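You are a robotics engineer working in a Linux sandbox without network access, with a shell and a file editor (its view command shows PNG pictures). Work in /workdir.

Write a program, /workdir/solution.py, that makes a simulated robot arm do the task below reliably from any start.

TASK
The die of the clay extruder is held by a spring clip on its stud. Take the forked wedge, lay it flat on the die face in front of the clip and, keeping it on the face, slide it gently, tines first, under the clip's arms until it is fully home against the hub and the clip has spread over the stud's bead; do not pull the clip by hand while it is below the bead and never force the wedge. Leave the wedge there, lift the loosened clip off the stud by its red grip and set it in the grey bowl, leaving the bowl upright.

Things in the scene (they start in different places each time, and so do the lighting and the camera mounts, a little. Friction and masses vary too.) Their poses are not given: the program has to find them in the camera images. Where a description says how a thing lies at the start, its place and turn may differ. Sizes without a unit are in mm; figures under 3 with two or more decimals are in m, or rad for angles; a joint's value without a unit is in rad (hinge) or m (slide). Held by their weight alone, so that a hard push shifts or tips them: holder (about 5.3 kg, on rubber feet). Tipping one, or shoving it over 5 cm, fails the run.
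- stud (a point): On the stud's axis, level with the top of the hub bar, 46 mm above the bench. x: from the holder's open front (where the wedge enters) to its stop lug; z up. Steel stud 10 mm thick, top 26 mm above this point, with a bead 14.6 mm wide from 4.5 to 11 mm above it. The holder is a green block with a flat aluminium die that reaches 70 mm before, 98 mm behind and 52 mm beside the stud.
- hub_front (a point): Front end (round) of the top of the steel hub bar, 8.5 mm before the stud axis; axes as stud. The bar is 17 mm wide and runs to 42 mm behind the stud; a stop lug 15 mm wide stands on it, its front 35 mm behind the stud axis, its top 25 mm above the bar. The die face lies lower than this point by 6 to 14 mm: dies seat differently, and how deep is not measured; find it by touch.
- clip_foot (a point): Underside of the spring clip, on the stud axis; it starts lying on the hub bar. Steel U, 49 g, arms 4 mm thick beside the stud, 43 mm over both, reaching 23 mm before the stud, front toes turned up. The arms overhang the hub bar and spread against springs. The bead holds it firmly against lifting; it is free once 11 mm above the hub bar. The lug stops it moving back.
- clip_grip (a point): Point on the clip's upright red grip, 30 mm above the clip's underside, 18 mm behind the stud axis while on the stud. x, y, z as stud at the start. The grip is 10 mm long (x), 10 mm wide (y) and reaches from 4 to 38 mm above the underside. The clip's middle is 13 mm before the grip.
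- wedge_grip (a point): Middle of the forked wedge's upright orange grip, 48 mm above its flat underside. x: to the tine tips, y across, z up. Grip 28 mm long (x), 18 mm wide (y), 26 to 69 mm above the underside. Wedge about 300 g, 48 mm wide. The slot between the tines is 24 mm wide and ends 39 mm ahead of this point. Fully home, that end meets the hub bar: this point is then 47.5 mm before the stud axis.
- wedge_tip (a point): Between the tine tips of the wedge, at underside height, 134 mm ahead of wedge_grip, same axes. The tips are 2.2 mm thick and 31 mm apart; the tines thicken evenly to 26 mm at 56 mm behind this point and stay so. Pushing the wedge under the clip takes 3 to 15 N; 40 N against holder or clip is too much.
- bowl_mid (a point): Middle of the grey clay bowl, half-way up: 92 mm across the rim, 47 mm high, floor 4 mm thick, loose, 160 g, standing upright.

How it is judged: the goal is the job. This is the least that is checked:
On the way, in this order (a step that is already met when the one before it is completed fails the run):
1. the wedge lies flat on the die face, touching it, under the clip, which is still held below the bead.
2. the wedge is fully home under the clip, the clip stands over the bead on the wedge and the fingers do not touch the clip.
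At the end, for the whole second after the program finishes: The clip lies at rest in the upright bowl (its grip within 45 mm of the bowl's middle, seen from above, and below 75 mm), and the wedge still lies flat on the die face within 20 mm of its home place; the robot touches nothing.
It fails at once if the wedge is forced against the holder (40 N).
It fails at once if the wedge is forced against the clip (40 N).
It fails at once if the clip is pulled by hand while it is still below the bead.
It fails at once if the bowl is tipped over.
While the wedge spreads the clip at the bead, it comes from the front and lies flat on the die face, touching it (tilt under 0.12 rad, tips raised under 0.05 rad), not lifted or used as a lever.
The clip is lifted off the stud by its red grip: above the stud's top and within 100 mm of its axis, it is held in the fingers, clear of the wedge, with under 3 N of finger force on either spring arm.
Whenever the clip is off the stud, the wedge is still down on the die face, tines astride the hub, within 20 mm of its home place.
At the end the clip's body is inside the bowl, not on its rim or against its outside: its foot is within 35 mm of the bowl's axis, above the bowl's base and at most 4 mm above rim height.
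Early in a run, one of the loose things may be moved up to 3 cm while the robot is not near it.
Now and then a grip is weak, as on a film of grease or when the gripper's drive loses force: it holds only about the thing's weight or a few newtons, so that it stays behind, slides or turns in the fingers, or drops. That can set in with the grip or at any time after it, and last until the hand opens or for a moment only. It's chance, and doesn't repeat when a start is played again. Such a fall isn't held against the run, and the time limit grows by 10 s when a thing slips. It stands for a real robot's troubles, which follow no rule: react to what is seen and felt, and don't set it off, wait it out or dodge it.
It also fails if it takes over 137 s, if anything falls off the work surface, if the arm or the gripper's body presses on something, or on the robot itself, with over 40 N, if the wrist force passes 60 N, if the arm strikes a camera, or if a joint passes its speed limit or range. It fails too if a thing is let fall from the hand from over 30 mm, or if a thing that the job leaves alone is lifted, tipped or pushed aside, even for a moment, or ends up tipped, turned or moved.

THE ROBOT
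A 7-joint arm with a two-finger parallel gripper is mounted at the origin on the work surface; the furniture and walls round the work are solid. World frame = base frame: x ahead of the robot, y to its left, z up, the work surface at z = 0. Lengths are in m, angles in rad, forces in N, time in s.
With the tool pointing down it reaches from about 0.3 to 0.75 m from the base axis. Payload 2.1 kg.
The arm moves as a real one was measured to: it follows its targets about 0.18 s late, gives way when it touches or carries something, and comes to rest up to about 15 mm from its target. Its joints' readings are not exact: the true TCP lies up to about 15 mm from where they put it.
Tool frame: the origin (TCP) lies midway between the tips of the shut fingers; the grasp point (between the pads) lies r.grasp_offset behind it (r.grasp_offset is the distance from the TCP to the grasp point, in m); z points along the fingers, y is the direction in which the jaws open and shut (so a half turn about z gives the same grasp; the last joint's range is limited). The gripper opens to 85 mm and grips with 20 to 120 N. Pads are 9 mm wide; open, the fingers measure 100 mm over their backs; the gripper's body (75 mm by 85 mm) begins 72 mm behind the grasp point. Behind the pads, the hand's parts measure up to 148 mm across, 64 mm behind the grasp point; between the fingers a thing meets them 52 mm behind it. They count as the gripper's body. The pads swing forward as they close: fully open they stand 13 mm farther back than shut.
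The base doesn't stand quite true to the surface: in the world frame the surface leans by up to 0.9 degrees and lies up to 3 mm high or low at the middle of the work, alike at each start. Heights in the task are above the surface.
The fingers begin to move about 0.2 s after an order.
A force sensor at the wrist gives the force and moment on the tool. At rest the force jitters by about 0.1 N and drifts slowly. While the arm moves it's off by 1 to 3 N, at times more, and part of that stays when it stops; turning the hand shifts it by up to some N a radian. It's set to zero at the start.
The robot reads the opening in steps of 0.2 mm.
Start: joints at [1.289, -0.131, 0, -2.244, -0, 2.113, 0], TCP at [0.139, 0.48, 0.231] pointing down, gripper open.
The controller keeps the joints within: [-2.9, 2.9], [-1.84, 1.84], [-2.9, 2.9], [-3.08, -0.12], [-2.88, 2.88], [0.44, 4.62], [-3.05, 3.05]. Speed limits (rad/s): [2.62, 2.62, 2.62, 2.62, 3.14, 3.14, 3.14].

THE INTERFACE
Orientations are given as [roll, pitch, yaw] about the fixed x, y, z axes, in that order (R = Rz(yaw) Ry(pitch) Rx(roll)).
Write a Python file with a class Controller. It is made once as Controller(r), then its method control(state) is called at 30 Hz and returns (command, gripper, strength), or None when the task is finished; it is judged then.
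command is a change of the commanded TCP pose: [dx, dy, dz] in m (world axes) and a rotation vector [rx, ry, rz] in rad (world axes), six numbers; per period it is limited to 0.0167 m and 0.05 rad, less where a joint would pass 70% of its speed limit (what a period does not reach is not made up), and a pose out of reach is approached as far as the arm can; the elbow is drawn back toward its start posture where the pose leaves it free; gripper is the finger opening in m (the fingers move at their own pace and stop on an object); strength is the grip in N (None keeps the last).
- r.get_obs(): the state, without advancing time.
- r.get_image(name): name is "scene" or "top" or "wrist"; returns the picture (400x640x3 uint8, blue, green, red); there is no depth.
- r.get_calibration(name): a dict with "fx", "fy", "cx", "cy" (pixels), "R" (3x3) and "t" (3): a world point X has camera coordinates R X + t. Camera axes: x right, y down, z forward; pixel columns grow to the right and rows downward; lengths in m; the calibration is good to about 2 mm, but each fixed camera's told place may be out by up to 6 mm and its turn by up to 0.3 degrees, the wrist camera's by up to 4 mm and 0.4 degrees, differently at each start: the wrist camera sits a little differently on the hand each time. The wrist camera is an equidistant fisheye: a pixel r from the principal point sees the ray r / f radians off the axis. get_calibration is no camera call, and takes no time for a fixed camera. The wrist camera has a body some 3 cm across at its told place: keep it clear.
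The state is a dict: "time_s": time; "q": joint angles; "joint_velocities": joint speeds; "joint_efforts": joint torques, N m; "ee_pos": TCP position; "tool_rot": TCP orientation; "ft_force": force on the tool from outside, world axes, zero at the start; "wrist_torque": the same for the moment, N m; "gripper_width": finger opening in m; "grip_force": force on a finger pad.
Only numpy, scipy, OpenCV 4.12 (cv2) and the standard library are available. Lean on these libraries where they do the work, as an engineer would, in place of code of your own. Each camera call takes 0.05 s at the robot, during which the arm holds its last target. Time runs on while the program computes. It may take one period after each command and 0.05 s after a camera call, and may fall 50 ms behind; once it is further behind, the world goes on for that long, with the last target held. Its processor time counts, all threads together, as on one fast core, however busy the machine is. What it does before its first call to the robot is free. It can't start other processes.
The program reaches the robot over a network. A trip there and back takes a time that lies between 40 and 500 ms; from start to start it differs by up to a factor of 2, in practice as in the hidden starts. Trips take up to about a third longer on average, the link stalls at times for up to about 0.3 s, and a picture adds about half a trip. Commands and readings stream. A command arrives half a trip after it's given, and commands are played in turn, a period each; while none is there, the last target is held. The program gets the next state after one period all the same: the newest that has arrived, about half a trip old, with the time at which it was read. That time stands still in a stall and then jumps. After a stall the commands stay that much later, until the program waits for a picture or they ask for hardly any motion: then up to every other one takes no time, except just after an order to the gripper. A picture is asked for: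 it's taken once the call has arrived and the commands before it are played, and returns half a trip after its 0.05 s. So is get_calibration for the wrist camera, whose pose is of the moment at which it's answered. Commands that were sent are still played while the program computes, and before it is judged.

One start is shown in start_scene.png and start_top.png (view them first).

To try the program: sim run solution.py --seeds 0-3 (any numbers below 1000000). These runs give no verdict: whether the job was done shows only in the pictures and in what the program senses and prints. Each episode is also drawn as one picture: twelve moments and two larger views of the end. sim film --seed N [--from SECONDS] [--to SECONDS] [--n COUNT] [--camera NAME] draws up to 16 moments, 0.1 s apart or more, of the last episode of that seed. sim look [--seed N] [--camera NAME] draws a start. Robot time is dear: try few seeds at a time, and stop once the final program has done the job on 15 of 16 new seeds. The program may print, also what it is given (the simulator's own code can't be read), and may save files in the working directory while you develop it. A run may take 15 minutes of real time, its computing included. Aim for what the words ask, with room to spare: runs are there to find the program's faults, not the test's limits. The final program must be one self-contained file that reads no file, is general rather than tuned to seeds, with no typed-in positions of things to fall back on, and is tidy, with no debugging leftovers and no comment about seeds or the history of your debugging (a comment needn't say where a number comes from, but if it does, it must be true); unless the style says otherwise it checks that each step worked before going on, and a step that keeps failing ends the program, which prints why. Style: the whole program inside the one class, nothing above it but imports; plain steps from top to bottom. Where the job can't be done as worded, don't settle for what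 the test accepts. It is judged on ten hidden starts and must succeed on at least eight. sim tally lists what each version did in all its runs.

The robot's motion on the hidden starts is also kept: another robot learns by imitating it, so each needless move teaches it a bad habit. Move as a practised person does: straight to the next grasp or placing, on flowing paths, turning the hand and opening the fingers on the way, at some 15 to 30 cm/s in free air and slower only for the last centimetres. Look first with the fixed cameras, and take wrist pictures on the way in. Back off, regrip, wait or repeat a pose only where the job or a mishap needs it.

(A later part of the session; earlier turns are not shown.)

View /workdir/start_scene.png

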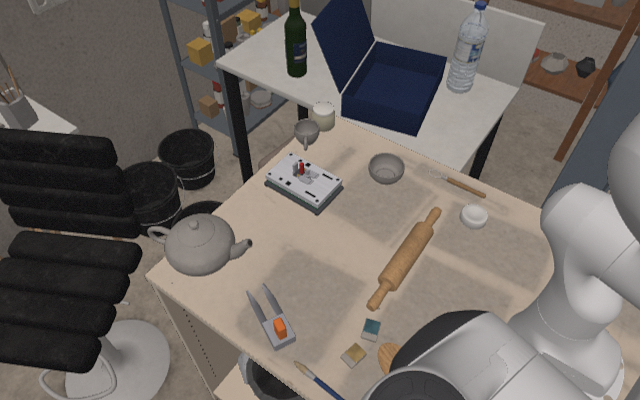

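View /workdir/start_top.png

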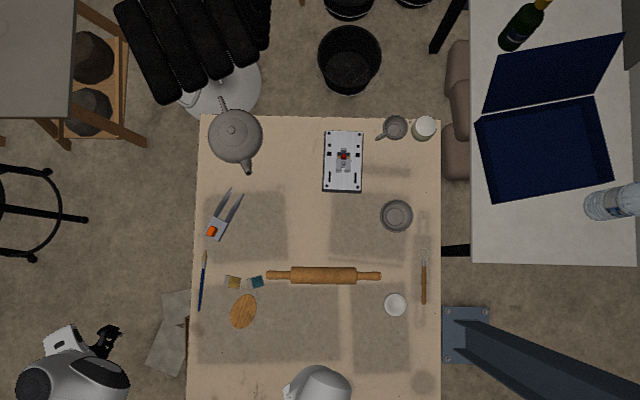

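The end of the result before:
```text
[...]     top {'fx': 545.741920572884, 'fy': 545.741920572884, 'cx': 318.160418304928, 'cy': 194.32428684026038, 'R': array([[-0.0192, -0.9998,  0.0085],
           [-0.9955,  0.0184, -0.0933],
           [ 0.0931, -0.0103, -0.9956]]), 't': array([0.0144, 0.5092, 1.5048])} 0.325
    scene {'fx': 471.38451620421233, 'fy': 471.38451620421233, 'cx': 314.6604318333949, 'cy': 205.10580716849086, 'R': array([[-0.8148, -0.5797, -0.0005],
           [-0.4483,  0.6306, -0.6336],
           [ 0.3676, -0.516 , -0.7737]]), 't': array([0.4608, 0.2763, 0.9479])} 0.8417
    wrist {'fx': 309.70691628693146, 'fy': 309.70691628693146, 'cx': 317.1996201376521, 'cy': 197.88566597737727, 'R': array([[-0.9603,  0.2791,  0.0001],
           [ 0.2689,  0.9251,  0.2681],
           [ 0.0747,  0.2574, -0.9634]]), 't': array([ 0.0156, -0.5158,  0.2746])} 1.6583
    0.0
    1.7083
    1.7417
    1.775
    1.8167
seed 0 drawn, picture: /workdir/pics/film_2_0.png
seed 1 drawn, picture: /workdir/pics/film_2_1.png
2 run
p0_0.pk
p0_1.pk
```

```bash
cd /workdir; cat > t1.py <<'E'
import pickle,numpy as np,cv2
from scipy.spatial.transform import Rotation as Ro
np.set_printoptions(precision=5,suppress=True)
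out=[]
for k in (0,1):
    d=pickle.load(open(f'd/p0_{k}.pk','rb'))
    st=d['st'];c=d['wrist'][1]
    Rt=Ro.from_euler('xyz',st['tool_rot']).as_matrix()
    print(Rt.T@(-c['R'].T@c['t']-st['ee_pos']), Rt.T@c['R'].T)
    row=[]
    for n in('top','scene'):
        im,c=d[n]; print(n,-c['R'].T@c['t'])
        xs,ys=np.meshgrid(np.arange(.8,.3,-.0007),np.arange(.35,-.35,-.0007),indexing='ij')
        P=np.stack([xs,ys,0*xs+.02],-1)@c['R'].T+c['t']
        row.append(cv2.remap(im,(P[...,0]/P[...,2]*c['fx']+c['cx']).astype('f4'),(P[...,1]/P[...,2]*c['fx']+c['cy']).astype('f4'),cv2.INTER_CUBIC))
    out.append(np.hstack(row))
cv2.imwrite('m.png',np.vstack(out))
E
python3 t1.py
```

View /workdir/m.png

```text
[-0.07687  0.01608 -0.17074] [[ 0.0011   0.96383  0.2665 ]
 [-1.       0.00108  0.00021]
 [-0.00009 -0.2665   0.96383]]
top [0.36711 0.02052 1.54558]
scene [0.15081 0.58211 0.90865]
[-0.07687  0.01609 -0.17073] [[ 0.00107  0.96383  0.26651]
 [-1.       0.00106  0.00019]
 [-0.0001  -0.26651  0.96383]]
top [0.36734 0.03123 1.55001]
scene [0.13463 0.56371 0.90609]
```

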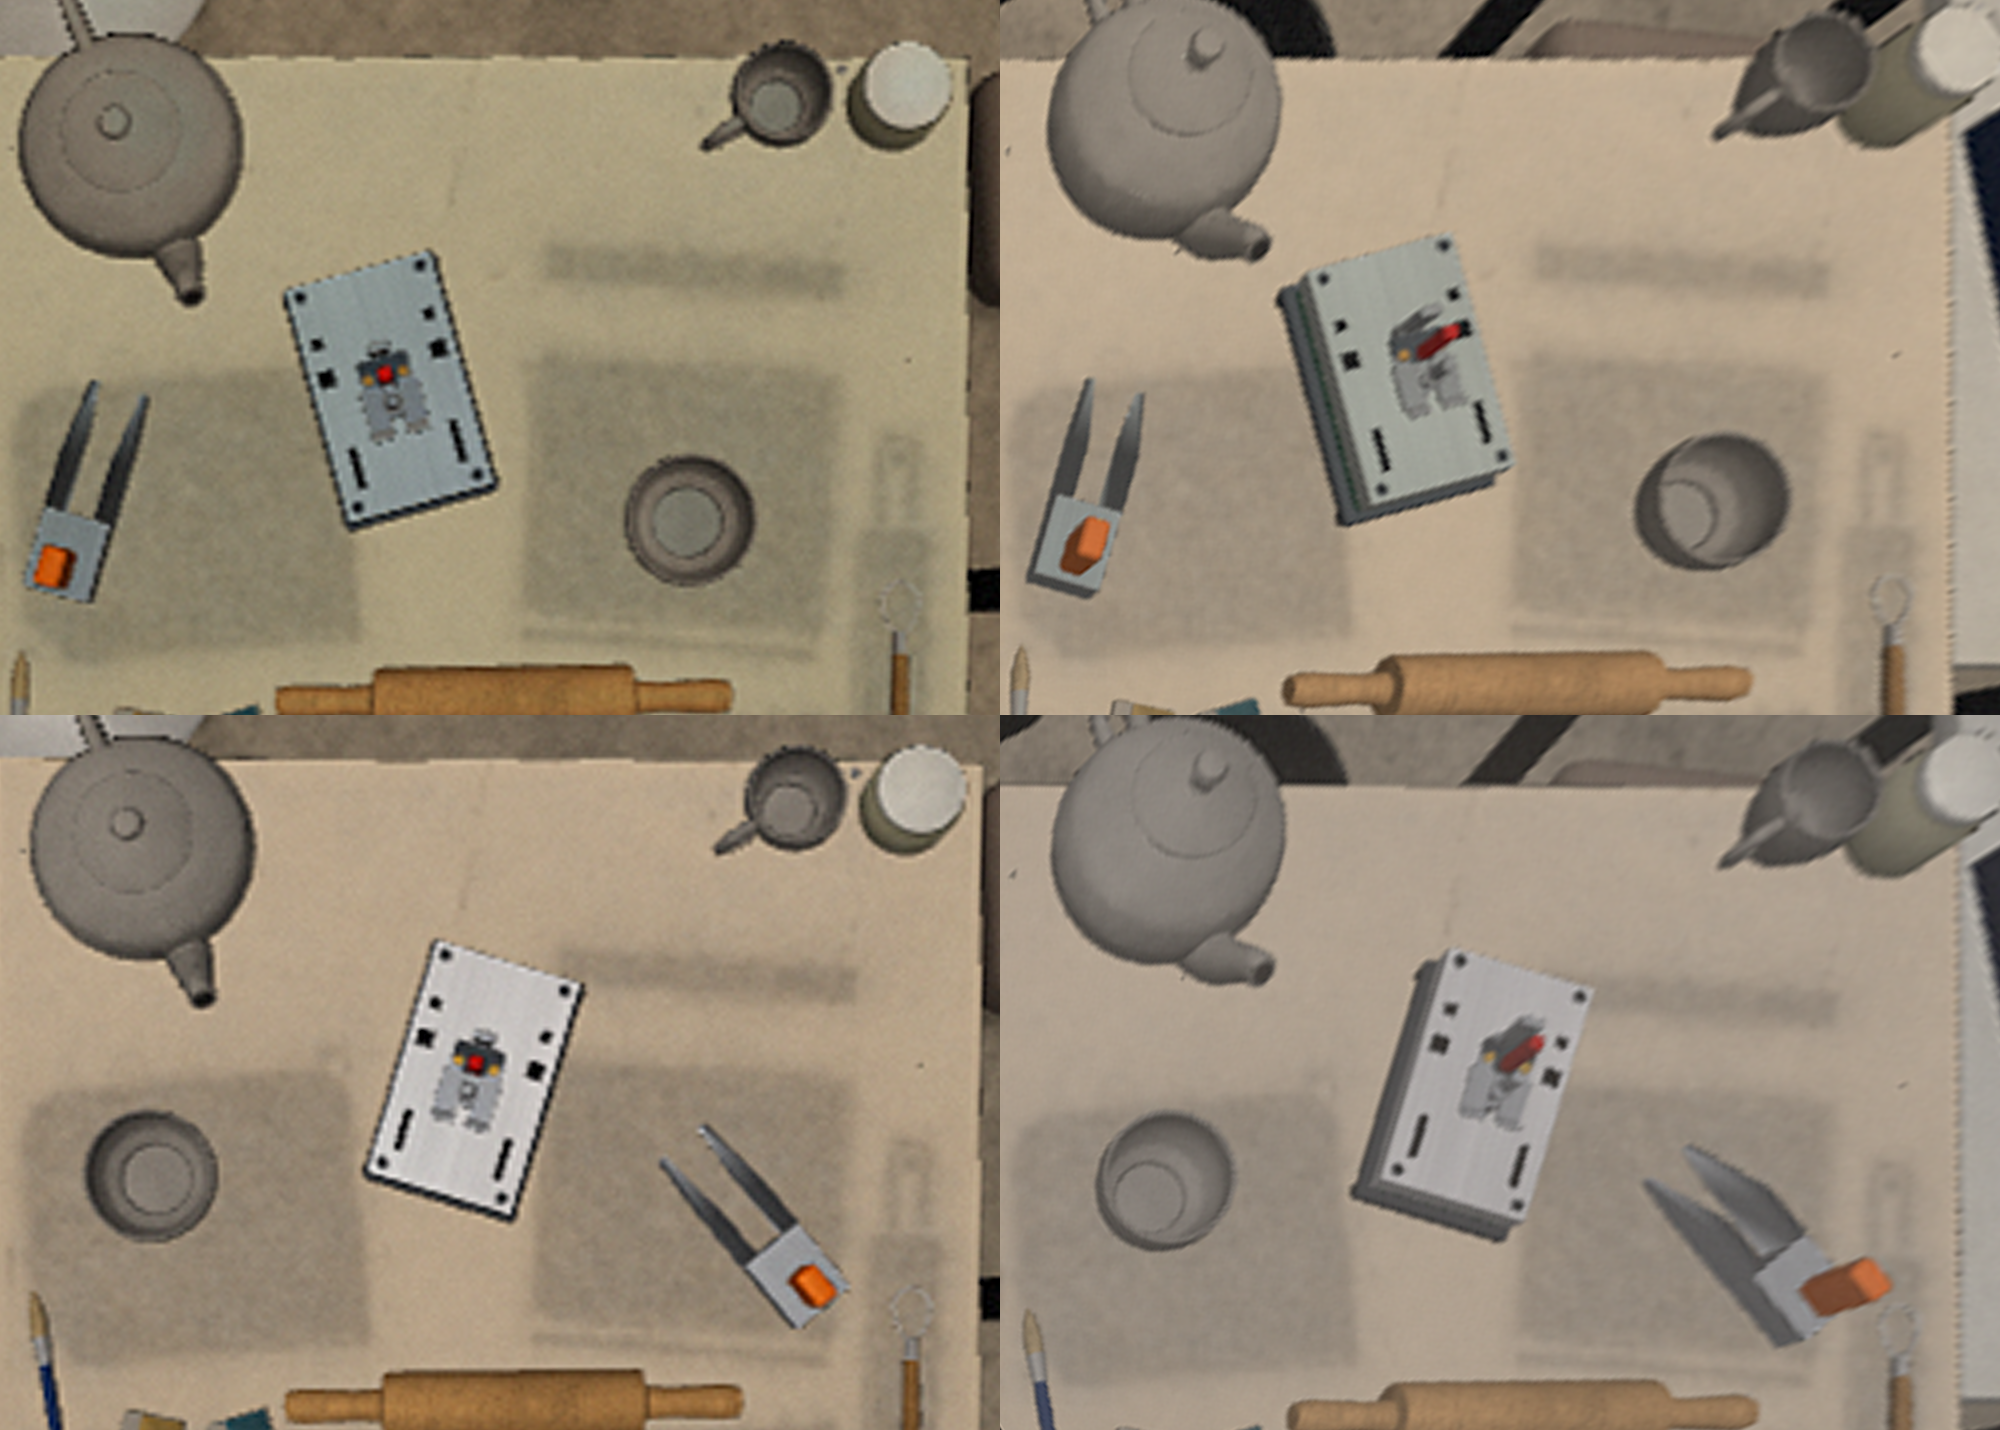

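```bash
cd /workdir; cat > probe1.py <<'E'
import numpy as np, cv2, pickle
from scipy.spatial.transform import Rotation as Ro
class Controller:
    def __init__(s, r):
        s.r=r; s.g=s.job(); s.log=[]; s.pics=[]; s.w=.085; s.p=None
    def control(s, st):
        s.st=st
        if s.p is None:
            s.p=st['ee_pos'].copy(); s.R=Ro.from_euler('xyz',st['tool_rot'])
        c=next(s.g,None)
        if c is None:
            pickle.dump((s.log,s.pics),open('d/p1.pk','wb')); return None
        p,R=c
        d=np.r_[p-s.p,(R*s.R.inv()).as_rotvec()]; s.p,s.R=p,R
        s.log.append((st,p,R.as_quat(),s.w))
        return d,s.w,60
    def mv(s,p,yaw,T,wait=.7):
        p0,R0=s.p,s.R; dr=(Ro.from_euler('xyz',[np.pi,0,yaw])*R0.inv()).as_rotvec(); n=int(T*30)
        for i in range(1,n+1):
            u=i/n;u=u**3*(10-15*u+6*u*u)
            yield p0+(np.array(p)-p0)*u, Ro.from_rotvec(dr*u)*R0
        for i in range(int(wait*30)): yield s.p,s.R
    def pic(s,names=('wrist',)):
        for n in names:
            t0=s.r.get_obs()['time_s']
            im=s.r.get_image(n); st=s.r.get_obs(); s.pics.append((n,im,s.r.get_calibration(n),st)); print(n,t0,st['time_s'],st['ee_pos']-s.p)
    def job(s):
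        s.pic(('wrist','top','scene'))
        yield from s.mv([.5375,.023,.20],np.pi/2-.29,2.8); s.pic()
        yield from s.mv([.5375,.023,.13],np.pi/2-.29,.8); s.pic(('wrist','top','scene'))
        s.w=.028
        yield from s.mv([.38,.07,.11],np.pi/2-.29,1.2); s.pic()
        s.w=.05
        yield from s.mv([.4045,-.2135,.15],np.pi/2+.725,2); s.pic()
        yield from s.mv([.4045,-.2135,.10],np.pi/2+.725,.7); s.pic(('wrist','top','scene'))
        yield from s.mv([.4045,-.2135,.13],.725,2); s.pic()
        s.w=0.0
        p=s.p.copy()
        for d in ([.002,0,0],[.004,0,0],[.008,0,0],[.008,.004,0],[.008,.004,-.004],[0,0,0]):
            yield from s.mv(p+d,.725,.2,.6)
        s.pic()
E
sim run probe1.py --seeds 0
cat > t2.py <<'E'
import pickle,numpy as np,cv2
log,pics=pickle.load(open('d/p1.pk','rb'))
w=[p[1] for p in pics if p[0]=='wrist']
w+= [w[0]*0]*(9-len(w))
cv2.imwrite('m.png',np.vstack([np.hstack(w[i*3:i*3+3]) for i in range(3)]))
E
python3 t2.py; python3 -c "import matplotlib"
```

View /workdir/m.png

```text
seed 0: ran (30.85 s)
  peaks (forces smoothed over 0.04 s; joint_speed as a share of its limit): {'wrist_N': 1.02, 'joint_speed': 0.47}
  printed:
    wrist 0.0 0.3667 [-1.25115355e-06  4.71763031e-06 -2.52468638e-06]
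    top 0.7333 1.2833 [ 1.89980472e-05  3.74174410e-06 -7.57252403e-06]
    scene 1.2833 1.9 [ 2.44666243e-05 -8.09693093e-06 -1.49345522e-05]
    wrist 5.4083 6.0 [-0.00380476 -0.00116848 -0.00013545]
    wrist 7.8417 8.425 [ 0.00137322 -0.00101619 -0.00105421]
    top 8.7667 9.275 [ 0.00139076 -0.00097026 -0.00109461]
    scene 9.275 9.8667 [ 0.00140073 -0.00096147 -0.00108167]
    wrist 11.775 12.3917 [ 0.00435875  0.00336098 -0.00178408]
    wrist 15.425 16.025 [-0.00253174  0.00195063 -0.00048447]
    wrist 17.7167 18.3167 [-0.00048638 -0.00062065  0.00058909]
    top 18.65 19.2 [-0.00050003 -0.0007178   0.00062101]
    scene 19.2 19.725 [-0.00051427 -0.00070694  0.0006081 ]
    wrist 22.425 23.125 [ 0.00038335 -0.00233677 -0.00636527]
    wrist 28.275 29.025 [ 0.00367274 -0.00267386 -0.00242436]
seed 0 drawn, picture: /workdir/pics/film_3_0.png
1 run
Traceback (most recent call last):
  File "<string>", line 1, in <module>
    import matplotlib
ModuleNotFoundError: No module named 'matplotlib'
```

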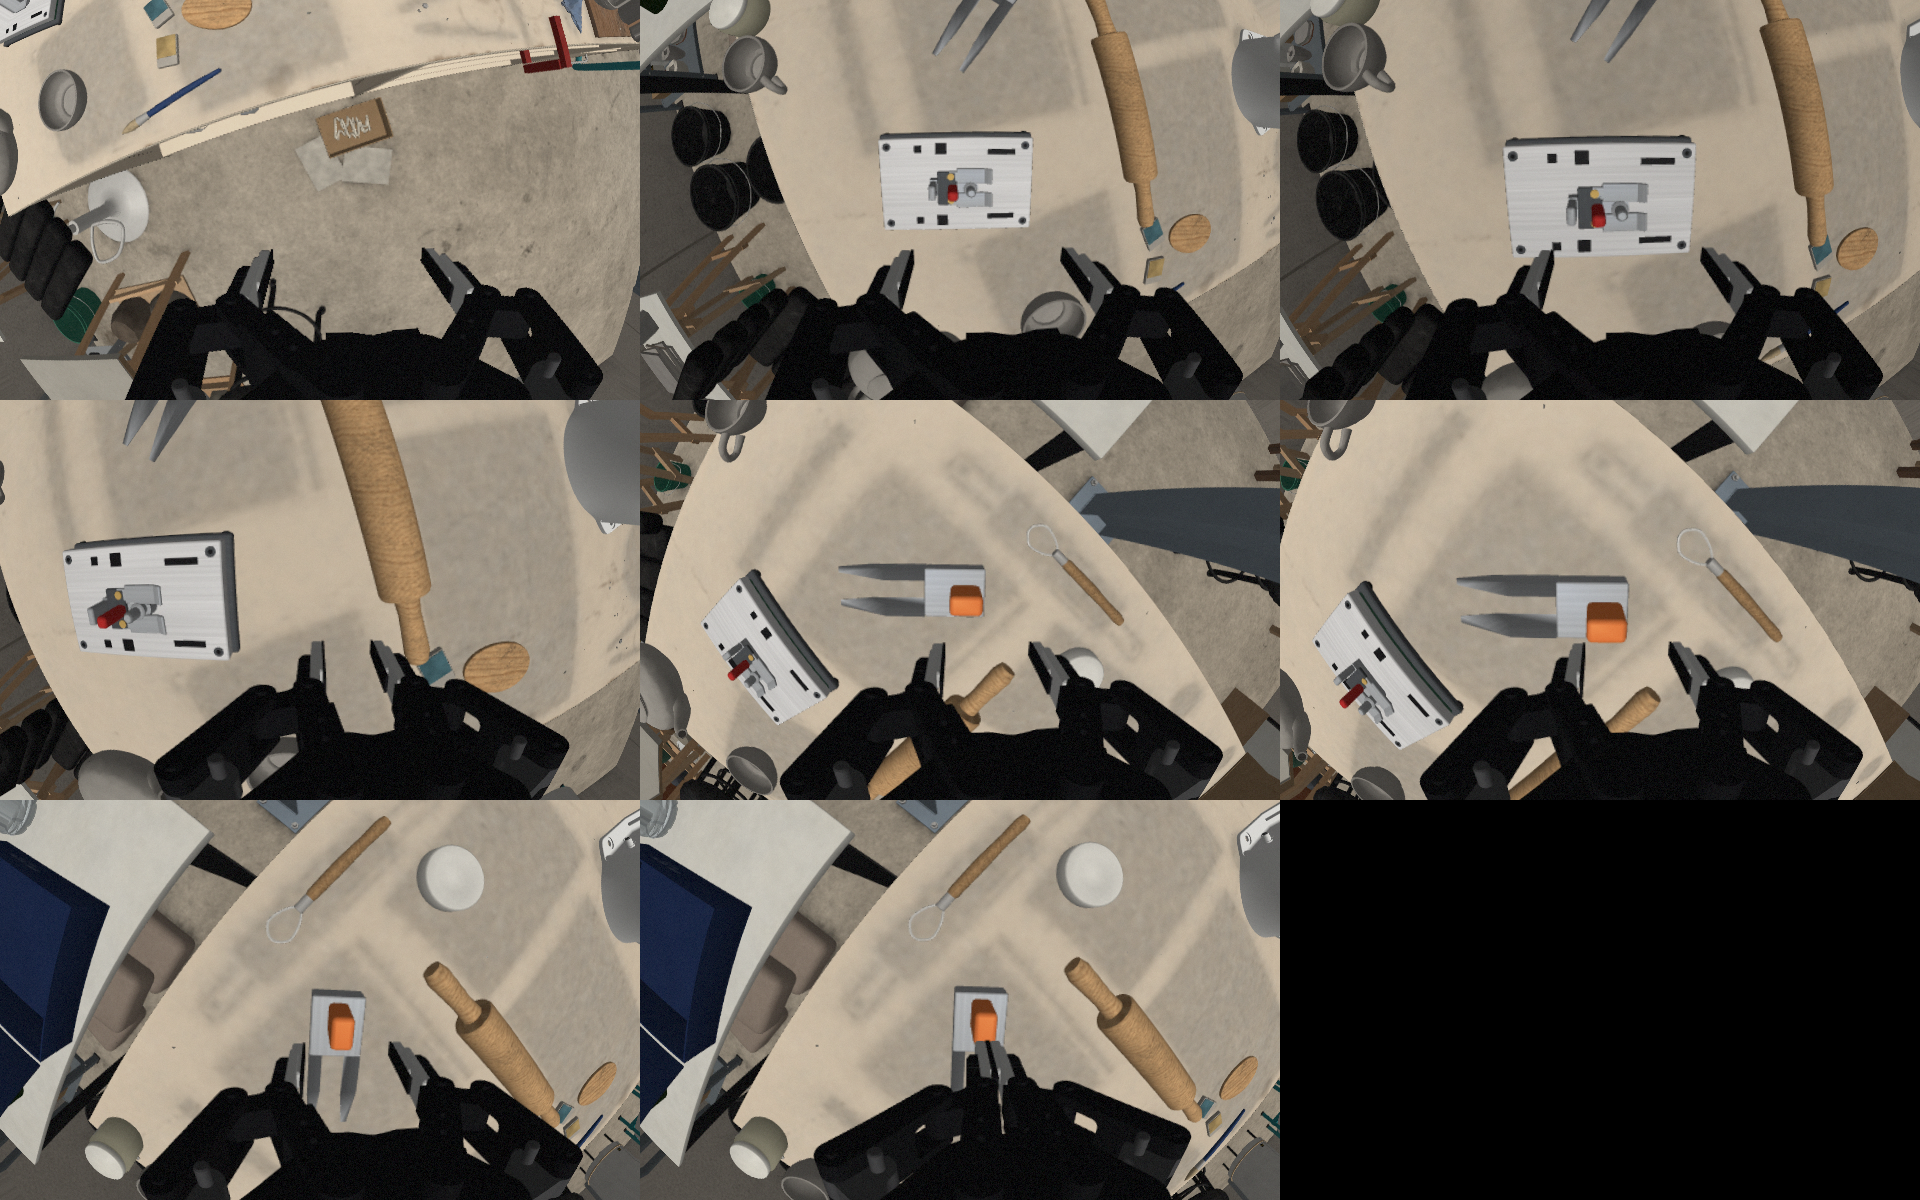

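```bash
cd /workdir; cat > t2.py <<'E'
import pickle,numpy as np,cv2
from scipy.spatial.transform import Rotation as Ro
np.set_printoptions(precision=1,suppress=True,linewidth=200)
log,pics=pickle.load(open('d/p1.pk','rb'))
w=[p[1] for p in pics if p[0]=='wrist']
z=lambda im,x,y:cv2.resize(im[y:y+150,x:x+240],None,fx=4,fy=4,interpolation=cv2.INTER_CUBIC)
g=lambda im:(255*(im/255)**.6).astype('u1')
cv2.imwrite('m.png',np.vstack([np.hstack([z(w[2],200,120),z(w[5],160,150)]),np.hstack([z(w[3],40,120),g(z(w[0],230,200))]),np.hstack([g(z(w[3],230,200)),g(z(w[7],230,200))])]))
for i,(st,p,q,wd) in enumerate(log):
    if i%6==0: print(f"{st['time_s']:.2f}",p*1e3,(st['ee_pos']-p)*1e3,(Ro.from_euler('xyz',st['tool_rot'])*Ro.from_quat(q).inv()).as_rotvec()*1e3,st['ft_force'],round(st['gripper_width']*1e3,1))
E
python3 t2.py
```

View /workdir/m.png

```text
0.00 [139.2 480.7 232.2] [-0.  0.  0.] [ 0. -0.  0.] [0. 0. 0.] 85.4
2.08 [141.2 478.4 232. ] [-2.   2.3  0.2] [0. 0. 0.] [ 0.  -0.2  0.1] 85.4
2.30 [150.7 467.4 231.2] [-11.6  13.3   0.9] [0.1 0.  0.3] [-0.   0.  -0.1] 85.4
2.47 [171.  444.1 229.6] [-31.9  36.6   2.6] [ 0.2 -0.   0.7] [ 0.2  0.  -0.1] 85.0
2.67 [202.9 407.5 227. ] [-62.1  72.8   5.1] [ 0.4  0.3 -2.2] [-0.3  0.3 -0.2] 85.0
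2.88 [244.9 359.2 223.6] [-94.  115.6   6.9] [ -2.4   3.1 -17.4] [-0.5  0.5 -0.1] 85.0
3.09 [294.3 302.4 219.6] [-118.5  148.8    7.4] [-10.   10.  -26.2] [-0.5  1.8  0.1] 85.0
3.32 [347.2 241.6 215.4] [-129.3  165.1   10.1] [-15.4  11.1 -31.6] [ 0.7 -0.9 -0.1] 85.0
3.50 [399.4 181.6 211.1] [-142.7  179.9   12.6] [-17.9  12.1 -33.9] [ 0.   1.  -0.6] 85.0
3.71 [446.7 127.3 207.3] [-137.6  172.4   12.9] [-17.3  12.4 -36.8] [-0.3 -0.4 -0. ] 85.0
3.91 [485.6  82.6 204.2] [-124.9  153.4   12.4] [ -9.3  12.  -38.9] [ 1.   0.4 -0.5] 85.0
4.11 [513.7  50.4 201.9] [-111.3  124.2   10.8] [ 11.9   8.4 -38.1] [ 0.4 -0.5  0.2] 85.0
4.31 [530.2  31.4 200.6] [-87.2  87.7   9.2] [ 11.5  -3.3 -31.8] [ 0.1 -0.3 -0.3] 85.0
4.51 [536.7  23.9 200.1] [-57.9  51.4   7. ] [  1.8  -7.5 -27.6] [ 0.4 -0.3 -0.4] 85.0
4.67 [537.5  23.  200. ] [-35.4  27.2   4.4] [ -2.3  -6.1 -25.8] [ 0.3 -0.8 -0.1] 85.0
4.90 [537.5  23.  200. ] [-14.3   5.4   1.1] [ -8.5  -6.  -23.7] [ 0.6 -0.6  0. ] 85.0
5.09 [537.5  23.  200. ] [-6.1 -1.5 -0.3] [-12.7  -6.8 -21. ] [ 0.1 -0.1 -0.3] 85.0
5.30 [537.5  23.  200. ] [-4.  -1.4 -0.4] [-14.7  -7.6 -18.1] [ 0.1  0.1 -0.2] 85.0
6.43 [537.5  23.  197.5] [-3.8 -1.3  2.3] [-14.9  -8.2 -17.9] [-0.1  0.  -0. ] 85.0
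6.62 [537.5  23.  175.7] [-3.8 -1.3 24.1] [-14.9  -8.3 -17.9] [-0.   0.2 -0.1] 85.0
6.83 [537.5  23.  144.7] [-3.8 -1.2 55.2] [-14.9  -8.2 -17.9] [-0.3  0.2  0. ] 85.0
7.03 [537.5  23.  130.4] [-4.3 -1.3 66.3] [-15.9  -3.2 -17.7] [-0.1 -0.4  0.6] 85.0
7.23 [537.5  23.  130. ] [-0.7 -1.  47.5] [-17.   -0.3 -17.5] [0.1 0.7 0.6] 85.0
7.40 [537.5  23.  130. ] [ 0.3 -1.1 20.5] [-20.4   5.  -16.9] [-0.1  0.2  0.2] 85.0
7.62 [537.5  23.  130. ] [ 0.7 -1.9  0.4] [-24.8  10.8 -16.6] [ 0.1  0.2 -1. ] 85.0
7.84 [537.5  23.  130. ] [ 1.3 -1.9 -0.4] [-22.6   9.6 -17.3] [0.2 0.1 0.1] 85.0
10.07 [529.   25.5 128.9] [ 9.8 -3.5 -0. ] [-16.7   9.8 -17.8] [-0.2 -0.   0.3] 85.0
10.26 [497.7  34.9 124.9] [ 41.2 -12.9   3.9] [-16.7   9.9 -17.8] [-0.2  0.1  0.2] 85.0
10.48 [450.6  48.9 119. ] [ 88.2 -26.3   9.8] [-15.9  10.1 -17.1] [ 0.4 -0.   0.1] 77.8
10.68 [406.9  62.  113.4] [123.7 -34.9  11.6] [-12.   15.1  -9.4] [ 1.5 -0.4  0.7] 47.9
10.90 [383.4  69.  110.4] [115.3 -28.7   7.4] [ 0.8 23.9  4.8] [ 1.4 -0.6 -0.2] 28.0
11.08 [380.  70. 110.] [ 78.2 -15.8   2.8] [ 6.4 29.7  8.1] [ 0.1 -0.4 -0.8] 28.0
11.29 [380.  70. 110.] [34.8 -3.5 -0.9] [ 7.5 30.8  9.4] [-1.  -0.  -0.1] 28.0
11.49 [380.  70. 110.] [10.   2.1 -2.3] [ 8.9 26.3  9.1] [-0.9  0.4 -0.8] 28.0
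11.69 [380.  70. 110.] [ 4.3  2.7 -1.8] [10.6 21.3  8.3] [-0.3 -0.1  0.3] 28.0
12.82 [380.1  69.2 110.1] [ 4.3  4.1 -1.9] [ 9.1 19.5  7.3] [ 0.2  0.1 -0.1] 28.0
13.03 [380.9  59.9 111.4] [ 3.5 13.4 -3.2] [  8.8  19.7 -26. ] [ 0.1  0.1 -0. ] 28.0
13.21 [383.   35.5 114.9] [ 1.4 37.8 -6.7] [   7.9   20.  -113.7] [0.2 0.1 0. ] 28.0
13.39 [386.4  -4.2 120.5] [ -1.9  76.8 -12.2] [   6.3   20.5 -257.2] [0.2 0.2 0.1] 42.6
13.62 [390.7 -54.1 127.5] [ -4.2 117.5 -18.6] [  -0.3   17.  -413.3] [-0.5  0.9 -0.6] 50.0
13.82 [ 395.3 -106.8  134.9] [ -3.6 143.1 -23.1] [  -1.7    7.9 -514.6] [-0.8  0.7 -0.2] 50.0
14.03 [ 399.4 -154.   141.6] [ -5.1 146.2 -25.7] [  -0.4    1.2 -545.1] [-0.9  0.1  0.1] 50.0
14.21 [ 402.4 -188.9  146.5] [ -8.1 134.6 -25.4] [   2.7   -2.6 -512.1] [0.1 0.4 0.2] 50.0
14.42 [ 404.  -208.1  149.2] [ -7.3 101.4 -16.6] [   9.9  -12.2 -391.8] [-0.1 -0.1 -0.2] 50.0
14.62 [ 404.5 -213.4  150. ] [-5.8 62.3 -6.3] [  12.3  -22.6 -247.5] [-0.7 -0.7  0.2] 50.0
14.82 [ 404.5 -213.5  150. ] [-4.3 28.1 -1.5] [   0.9  -21.4 -124.3] [-0.9 -0.3  0.4] 50.0
15.00 [ 404.5 -213.5  150. ] [-3.3  9.8 -0.5] [-10.4 -14.4 -54.9] [-0.7 -0.5 -0.3] 50.0
15.21 [ 404.5 -213.5  150. ] [-2.9  1.8 -0.8] [-14.2  -9.4 -25.3] [-0.7 -0.4  0. ] 50.0
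15.43 [ 404.5 -213.5  149.9] [-2.4  2.  -0.8] [-14.9  -8.  -17.3] [-0.4 -0.1 -0. ] 50.0
16.52 [ 404.5 -213.5  139.5] [-2.7  1.8  9.9] [-16.6  -6.7 -15.3] [-0.6  0.1  0.1] 50.0
16.73 [ 404.5 -213.5  114.3] [-2.7  1.8 35.2] [-16.6  -6.7 -15.3] [-0.6  0.1  0.1] 50.0
16.92 [ 404.5 -213.5  100.4] [-2.9  2.  48.4] [-15.7  -5.4 -15.4] [-0.5 -0.1  0.2] 50.0
17.14 [ 404.5 -213.5  100. ] [-2.9  2.  38.3] [-10.8   3.4 -15.6] [-0.4  0.4  1. ] 50.0
17.29 [ 404.5 -213.5  100. ] [-0.9  0.9 21.6] [-10.5   7.5 -15.5] [-0.7 -0.2 -0. ] 50.0
17.54 [ 404.5 -213.5  100. ] [-0.6 -0.   1.5] [-11.   17.9 -14.8] [-0.4  0.1 -0.7] 50.0
17.72 [ 404.5 -213.5  100. ] [-0.5 -0.4  0.4] [-11.4  18.  -14.6] [-1.   0.3 -0.1] 50.0
19.90 [ 404.5 -213.5  100.4] [-0.5 -0.7  0.2] [-11.5  17.5   6.1] [-0.7  0.  -0. ] 50.0
20.12 [ 404.5 -213.5  102.1] [-0.5 -0.7 -1.5] [-10.6  18.   97.6] [-0.8 -0.   0.1] 50.0
20.32 [ 404.5 -213.5  105.6] [-0.5 -0.7 -5. ] [ -8.6  18.6 276.1] [-0.5  0.1  0. ] 50.0
20.49 [ 404.5 -213.5  110.4] [-0.6 -1.  -9.7] [ -3.9  17.6 521.5] [-0.7 -0.  -0.1] 50.0
20.71 [ 404.5 -213.5  115.9] [ -1.3  -2.1 -15.2] [  0.1  15.6 724.2] [-0.4  0.  -0.4] 50.0
20.88 [ 404.5 -213.5  121.3] [ -1.3  -2.3 -20.5] [  0.9  15.6 865.8] [-0.2 -0.2 -0.1] 50.0
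21.12 [ 404.5 -213.5  125.7] [  0.5  -2.8 -21.3] [ -5.5  10.2 805.2] [ 0.3  0.4 -0.3] 50.0
21.31 [ 404.5 -213.5  128.6] [  1.   -2.9 -19.2] [ -9.2   6.  685.6] [-0.5  0.2 -0.5] 50.0
21.52 [ 404.5 -213.5  129.8] [  0.5  -2.5 -14.7] [-10.5   3.6 465.9] [-0.3 -0.1 -0.2] 50.0
21.73 [ 404.5 -213.5  130. ] [  0.4  -2.3 -10.2] [-11.7   1.9 247.4] [0.2 0.1 0.4] 50.0
21.93 [ 404.5 -213.5  130. ] [ 0.4 -2.3 -7.5] [-12.5   1.  107.1] [0.3 0.3 0.5] 50.0
22.12 [ 404.5 -213.5  130. ] [ 0.4 -2.3 -6.5] [-13.    0.8  43.2] [ 0.2 -0.2 -0. ] 50.0
22.15 [ 404.5 -213.5  130. ] [ 0.4 -2.3 -6.4] [-13.1   0.8  39.5] [ 0.1  0.1 -0.3] 50.0
23.57 [ 406.1 -213.5  130. ] [-1.2 -2.3 -6.4] [-13.1   0.8  21.9] [ 0.4  0.  -0.2] 50.0
23.77 [ 406.5 -213.5  130. ] [-1.6 -2.3 -6.4] [-13.1   0.8  21.8] [ 0.3  0.1 -0.1] 50.0
23.98 [ 406.5 -213.5  130. ] [-1.5 -2.3 -6.3] [-13.2   0.6  21.9] [ 0.2 -0.1 -0.3] 50.0
24.06 [ 406.5 -213.5  130. ] [-1.1 -2.2 -6.1] [-13.3   0.2  21.9] [ 0.2 -0.  -0.5] 41.6
24.38 [ 408.1 -213.5  130. ] [-1.7 -1.9 -5.3] [-13.6  -0.6  22.2] [ 0.3 -0.1 -0.2] 0.0
24.57 [ 408.5 -213.5  130. ] [-2.2 -2.  -5.3] [-13.7  -0.6  22. ] [ 0.3 -0.1 -0.2] 0.0
24.74 [ 408.5 -213.5  130. ] [-2.2 -2.  -5.3] [-13.6  -0.6  21.8] [ 0.2 -0.2 -0. ] 0.0
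24.97 [ 408.5 -213.5  130. ] [-2.2 -2.  -5.3] [-13.7  -0.6  21.7] [0.2 0.  0. ] 0.0
25.16 [ 411.7 -213.5  130. ] [-4.4 -1.7 -4.6] [-14.   -1.7  22.1] [ 0.3 -0.3  0.1] 0.0
25.37 [ 412.5 -213.5  130. ] [-4.7 -1.6 -4.2] [-14.2  -2.   22.2] [ 0.1 -0.  -0.2] 0.0
25.55 [ 412.5 -213.5  130. ] [-4.8 -1.7 -4.3] [-14.2  -1.9  22. ] [ 0.1 -0.3 -0.1] 0.0
25.76 [ 412.5 -213.5  130. ] [-4.8 -1.7 -4.2] [-14.2  -1.9  21.8] [ 0.1  0.  -0.1] 0.0
25.94 [ 412.5 -210.3  130. ] [-3.  -4.5 -2.9] [-15.1  -3.8  22.1] [ 0.4 -0.2 -0.1] 0.0
26.15 [ 412.5 -209.5  130. ] [-1.8 -4.9 -2. ] [-15.5  -4.6  22.3] [ 0.2 -0.2  0.1] 0.0
26.38 [ 412.5 -209.5  130. ] [-1.9 -5.  -2. ] [-15.4  -4.4  21.9] [ 0.3 -0.3  0.1] 0.0
26.56 [ 412.5 -209.5  130. ] [-1.1 -2.9 -2.1] [-15.1  -3.7  22. ] [ 0.3  0.3 -0.1] 0.0
26.77 [ 412.5 -209.5  126.8] [-0.6 -1.8  1. ] [-15.1  -3.4  22.2] [ 0.3 -0.3 -0.2] 0.0
26.92 [ 412.5 -209.5  126. ] [-0.6 -1.8  1.9] [-15.1  -3.4  22.2] [ 0.2 -0.2 -0.1] 0.0
27.18 [ 412.5 -209.5  126. ] [-0.6 -1.8  1.9] [-15.   -3.5  22. ] [ 0.2 -0.2 -0.1] 0.0
27.32 [ 412.5 -209.5  126. ] [-0.6 -1.8  1.9] [-15.   -3.5  22.1] [ 0.3 -0.1  0.1] 0.0
27.57 [ 406.2 -212.7  129.2] [ 5.7  1.3 -1.3] [-15.   -3.5  22. ] [ 0.2 -0.3  0. ] 0.0
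27.77 [ 404.5 -213.5  130. ] [ 7.4  2.2 -2.1] [-15.   -3.5  22. ] [ 0.1 -0.2 -0.2] 0.0
27.96 [ 404.5 -213.5  130. ] [ 7.3  2.  -2.1] [-15.   -3.4  21.6] [ 0.2 -0.1 -0.3] 0.0
28.18 [ 404.5 -213.5  130. ] [ 4.5 -1.5 -2.4] [-13.7  -0.9  12.1] [ 0.2 -0.1 -0.2] 0.0
```

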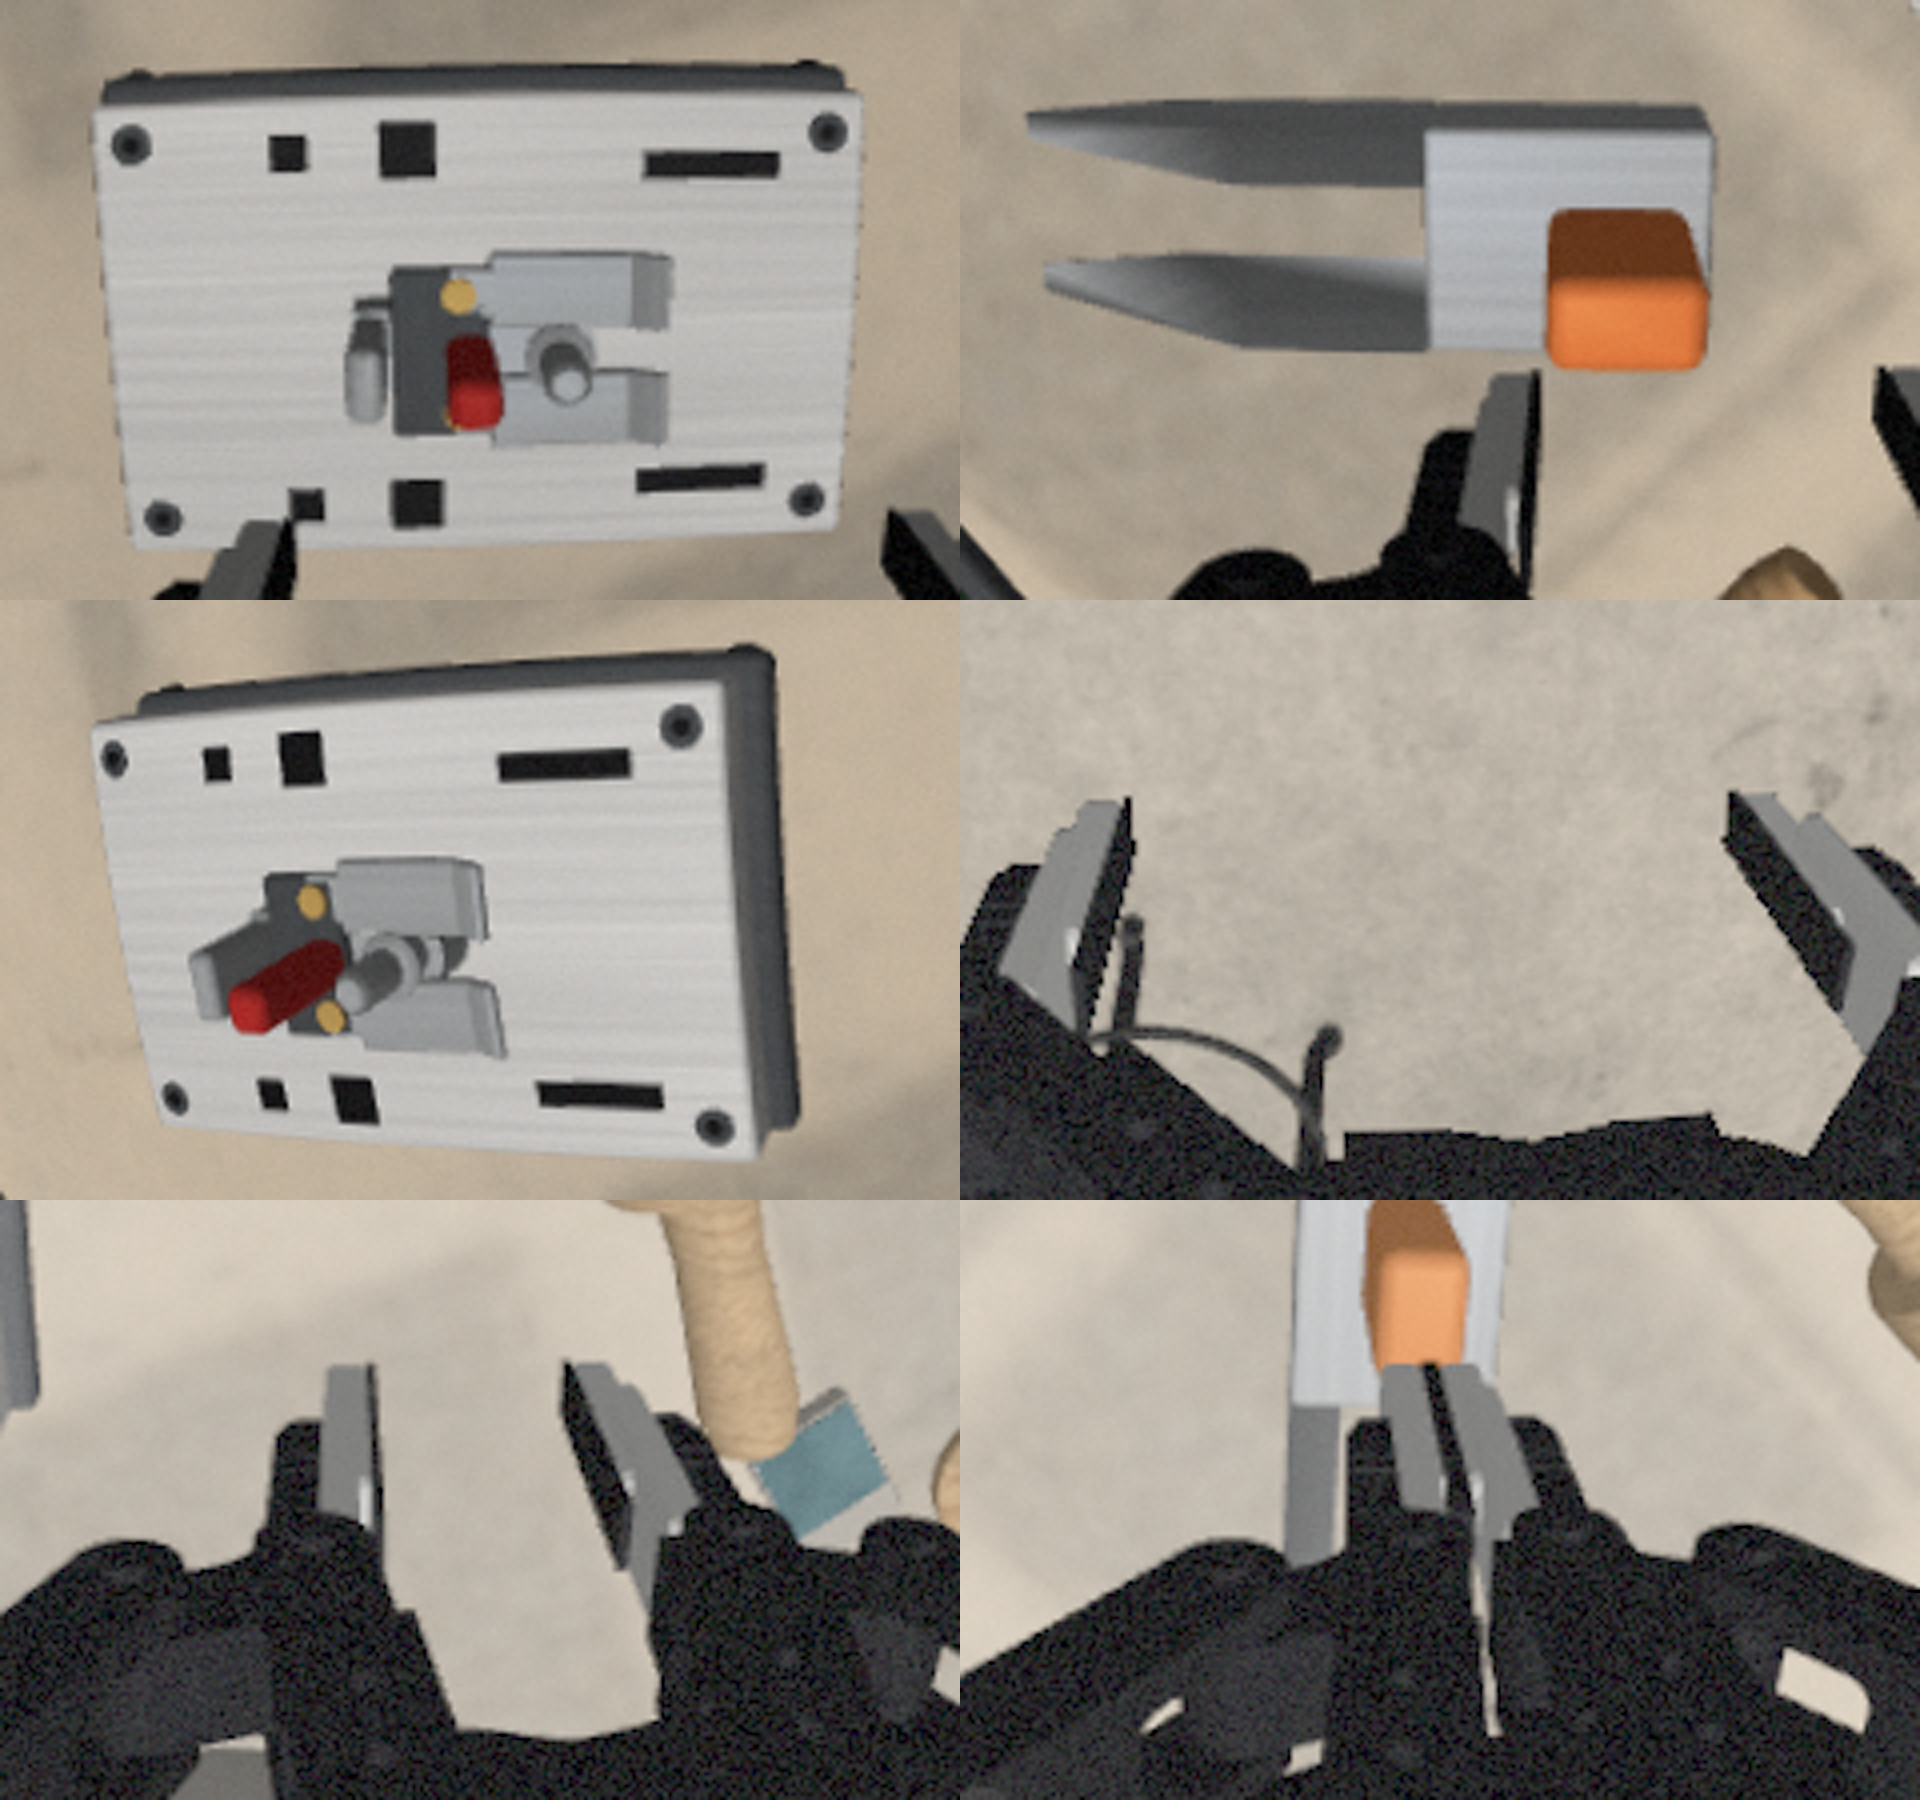

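```bash
cd /workdir; cat > kin.py <<'E'
import numpy as np
from scipy.spatial.transform import Rotation as Ro
DH=[(0,.333,0),(0,0,-1),(0,.316,1),(.0825,0,1),(-.0825,.384,-1),(0,0,1),(.088,0,1)]
def fk(q,L):
    T=np.eye(4);o=[];z=[]
    for (a,d,al),t in zip(DH,q):
        ca,sa=np.cos(al*np.pi/2),np.sin(al*np.pi/2);c,s=np.cos(t),np.sin(t)
        T=T@np.array([[c,-s,0,a],[s*ca,c*ca,-sa,-d*sa],[s*sa,c*sa,ca,d*ca],[0,0,0,1]]);o.append(T[:3,3]);z.append(T[:3,2])
    p=T[:3,3]+T[:3,2]*L;z=np.array(z)
    return p,T[:3,:3],np.vstack([np.cross(z,p-np.array(o)).T,z.T])
E
cat > t3.py <<'E'
import pickle,numpy as np
from kin import *
np.set_printoptions(precision=3,suppress=True,linewidth=200)
log,pics=pickle.load(open('d/p1.pk','rb'))
for i in (0,100,300):
    st=log[i][0];p,R,J=fk(st['q'],0);print(R.T@(st['ee_pos']-p),(Ro.from_matrix(R).inv()*Ro.from_euler('xyz',st['tool_rot'])).as_rotvec())
for st,p,q,w in log[-160::4]: print(round(st['time_s'],2),(p-st['ee_pos'])*1e3,st['joint_efforts'],(st['q']-log[-1][0]['q'])*1e3)
E
python3 t3.py
```

```text
[-0.    -0.     0.298] [ 0. -0.  0.]
[ 0.    -0.     0.298] [0. 0. 0.]
[0.    0.    0.298] [-0.  0.  0.]
21.88 [-0.402  2.32   7.884] [ -0.949 -26.182   0.668  21.227   1.511   1.932   0.443] [  56.153    3.015  -60.82   -13.06    -7.484   14.972 -118.155]
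22.02 [-0.428  2.307  6.792] [ -0.971 -26.169   0.626  21.259   1.531   1.944   0.461] [ 49.621   0.798 -53.985 -12.271  -7.39   12.024 -54.747]
22.15 [-0.439  2.317  6.413] [ -1.003 -26.209   0.578  21.294   1.514   1.938   0.492] [ 45.576   0.065 -49.801 -11.97   -7.261  11.002 -27.627]
22.15 [-0.439  2.317  6.413] [ -1.003 -26.209   0.578  21.294   1.514   1.938   0.492] [ 45.576   0.065 -49.801 -11.97   -7.261  11.002 -27.627]
22.43 [-0.325  2.3    6.378] [ -0.965 -26.254   0.587  21.324   1.555   1.942   0.532] [ 39.569  -0.034 -43.745 -11.996  -6.5    10.803 -12.893]
23.61 [1.566 2.344 6.377] [ -1.012 -26.292   0.561  21.308   1.497   1.931   0.526] [ 30.221   0.006 -34.437 -12.002  -5.262  10.787 -11.516]
23.74 [1.642 2.354 6.371] [ -1.003 -26.242   0.561  21.32    1.549   1.914   0.492] [ 30.18   -0.002 -34.422 -11.993  -5.259  10.766 -11.544]
23.86 [1.641 2.372 6.37 ] [ -0.987 -26.231   0.583  21.306   1.507   1.931   0.543] [ 30.173   0.003 -34.446 -11.989  -5.272  10.794 -11.564]
24.01 [1.436 2.286 6.248] [ -0.899 -26.047   0.687  21.46    1.526   1.924   0.53 ] [ 29.592  -0.014 -33.519 -11.703  -5.022  10.743 -11.493]
24.06 [1.147 2.21  6.072] [ -0.955 -25.979   0.59   21.392   1.524   1.897   0.526] [ 29.305   0.026 -32.82  -11.195  -4.791  10.601 -11.28 ]
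24.06 [1.218 2.21  6.072] [ -0.955 -25.979   0.59   21.392   1.524   1.897   0.526] [ 29.305   0.026 -32.82  -11.195  -4.791  10.601 -11.28 ]
24.4 [2.111 1.932 5.345] [ -0.992 -25.934   0.527  21.373   1.52    1.926   0.546] [ 26.369   0.009 -28.36   -9.189  -4.028   9.428 -10.554]
24.54 [2.205 2.    5.329] [ -0.984 -25.973   0.573  21.381   1.528   1.918   0.537] [ 25.732   0.002 -27.85   -9.151  -4.042   9.392 -10.586]
24.64 [2.249 2.007 5.346] [ -0.975 -25.948   0.589  21.397   1.544   1.95    0.516] [ 25.16   -0.003 -27.326  -9.19   -3.989   9.337 -10.562]
24.77 [2.243 2.019 5.341] [ -1.001 -25.963   0.561  21.393   1.531   1.907   0.546] [ 23.925   0.003 -26.103  -9.183  -3.813   9.364 -10.564]
24.93 [2.232 1.98  5.339] [ -0.952 -25.906   0.594  21.415   1.513   1.936   0.51 ] [ 22.309  -0.01  -24.388  -9.196  -3.58    9.345 -10.568]
25.07 [1.929 1.892 5.035] [ -0.958 -25.654   0.59   21.455   1.56    1.927   0.542] [ 21.203  -0.023 -22.689  -8.429  -3.206   9.151 -10.423]
25.21 [4.846 1.669 4.459] [ -1.034 -25.576   0.492  21.365   1.507   1.882   0.527] [ 20.392   0.005 -20.663  -6.797  -2.753   8.286  -9.868]
25.33 [4.746 1.598 4.258] [ -1.033 -25.651   0.503  21.387   1.534   1.919   0.521] [ 19.422  -0.001 -19.296  -6.225  -2.572   7.867  -9.725]
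25.48 [4.762 1.634 4.242] [ -0.993 -25.631   0.582  21.409   1.528   1.943   0.541] [ 18.134   0.002 -18.068  -6.165  -2.455   7.772  -9.722]
25.61 [4.803 1.703 4.237] [ -0.986 -25.634   0.568  21.384   1.529   1.94    0.541] [ 16.922  -0.007 -17.001  -6.162  -2.39    7.746  -9.707]
25.74 [4.79  1.705 4.222] [ -0.92  -25.568   0.575  21.491   1.52    1.966   0.537] [ 15.855  -0.026 -15.921  -6.155  -2.236   7.759  -9.724]
25.87 [3.938 1.663 3.638] [ -0.903 -25.086   0.644  21.551   1.551   1.951   0.512] [ 15.404  -0.014 -14.301  -4.599  -1.805   7.245  -9.003]
26.0 [2.389 4.99  2.475] [ -1.071 -24.929   0.413  21.321   1.526   1.871   0.514] [ 15.405  -0.018 -11.997  -1.388  -1.383   5.542  -7.382]
26.12 [1.852 4.961 2.037] [ -1.098 -24.935   0.425  21.39    1.51    1.946   0.506] [ 15.095  -0.005 -10.802  -0.097  -1.225   4.592  -6.715]
26.27 [1.876 4.99  2.022] [ -0.977 -24.966   0.524  21.459   1.504   1.989   0.533] [13.779  0.021 -9.538  0.006 -1.115  4.398 -6.699]
26.41 [1.833 4.789 2.025] [ -0.648 -25.087   0.854  21.212   1.522   1.939   0.534] [12.835 -0.006 -8.155  0.012 -0.925  4.183 -6.206]
26.52 [1.308 3.343 2.081] [ -0.886 -25.17    0.446  21.115   1.542   1.95    0.521] [12.802 -0.012 -4.797  0.011 -0.477  3.503 -3.213]
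26.68 [0.709 2.01  1.959] [ -0.993 -25.137   0.325  21.137   1.548   1.903   0.533] [12.797 -0.002 -1.534  0.029 -0.328  3.21  -0.46 ]
26.8 [ 0.643  1.837 -1.74 ] [ -0.956 -25.124   0.448  21.128   1.495   1.926   0.525] [12.817  0.022 -1.139  0.024 -0.325  3.166 -0.019]
26.92 [ 0.64   1.826 -1.887] [ -0.958 -25.122   0.468  21.125   1.515   1.95    0.53 ] [12.82   0.009 -1.135  0.026 -0.26   3.147  0.02 ]
26.92 [ 0.64   1.826 -1.887] [ -0.958 -25.122   0.468  21.125   1.515   1.95    0.53 ] [12.82   0.009 -1.135  0.026 -0.26   3.147  0.02 ]
27.21 [ 0.636  1.834 -1.895] [ -0.959 -24.666   0.507  20.771   1.526   2.      0.53 ] [12.79  -0.003 -1.148  0.029 -0.151  3.157  0.015]
27.32 [ 0.614  1.812 -1.902] [ -0.995 -24.648   0.482  20.765   1.521   2.009   0.533] [12.831 -0.006 -1.12   0.041 -0.168  3.166  0.003]
27.44 [ 0.355  1.692 -1.756] [ -0.981 -24.194   0.51   20.401   1.53    2.088   0.556] [12.777 -0.021 -1.134  0.015 -0.163  3.162 -0.021]
27.61 [-7.076 -2.032  1.972] [ -0.994 -24.182   0.534  20.42    1.527   2.075   0.536] [12.456  0.009 -0.81   0.019 -0.074  3.159  0.015]
27.72 [-7.368 -2.157  2.104] [ -0.991 -24.175   0.497  20.371   1.547   2.083   0.532] [12.105  0.011 -0.476  0.046 -0.049  3.163  0.032]
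27.82 [-7.365 -2.172  2.113] [ -0.977 -24.157   0.519  20.387   1.518   2.084   0.539] [11.844  0.016 -0.181  0.027 -0.026  3.168  0.01 ]
28.0 [-7.078 -1.669  2.099] [ -1.543 -25.194  -0.331  20.116   1.438   1.898   0.366] [10.431 -0.042 -0.006  0.019 -0.038  3.056  0.023]
28.14 [-4.949  0.92   2.321] [ -0.732 -25.672   0.144  20.139   1.328   1.928   0.158] [ 3.358 -0.009  0.007  0.032 -0.011  0.714 -0.013]
```

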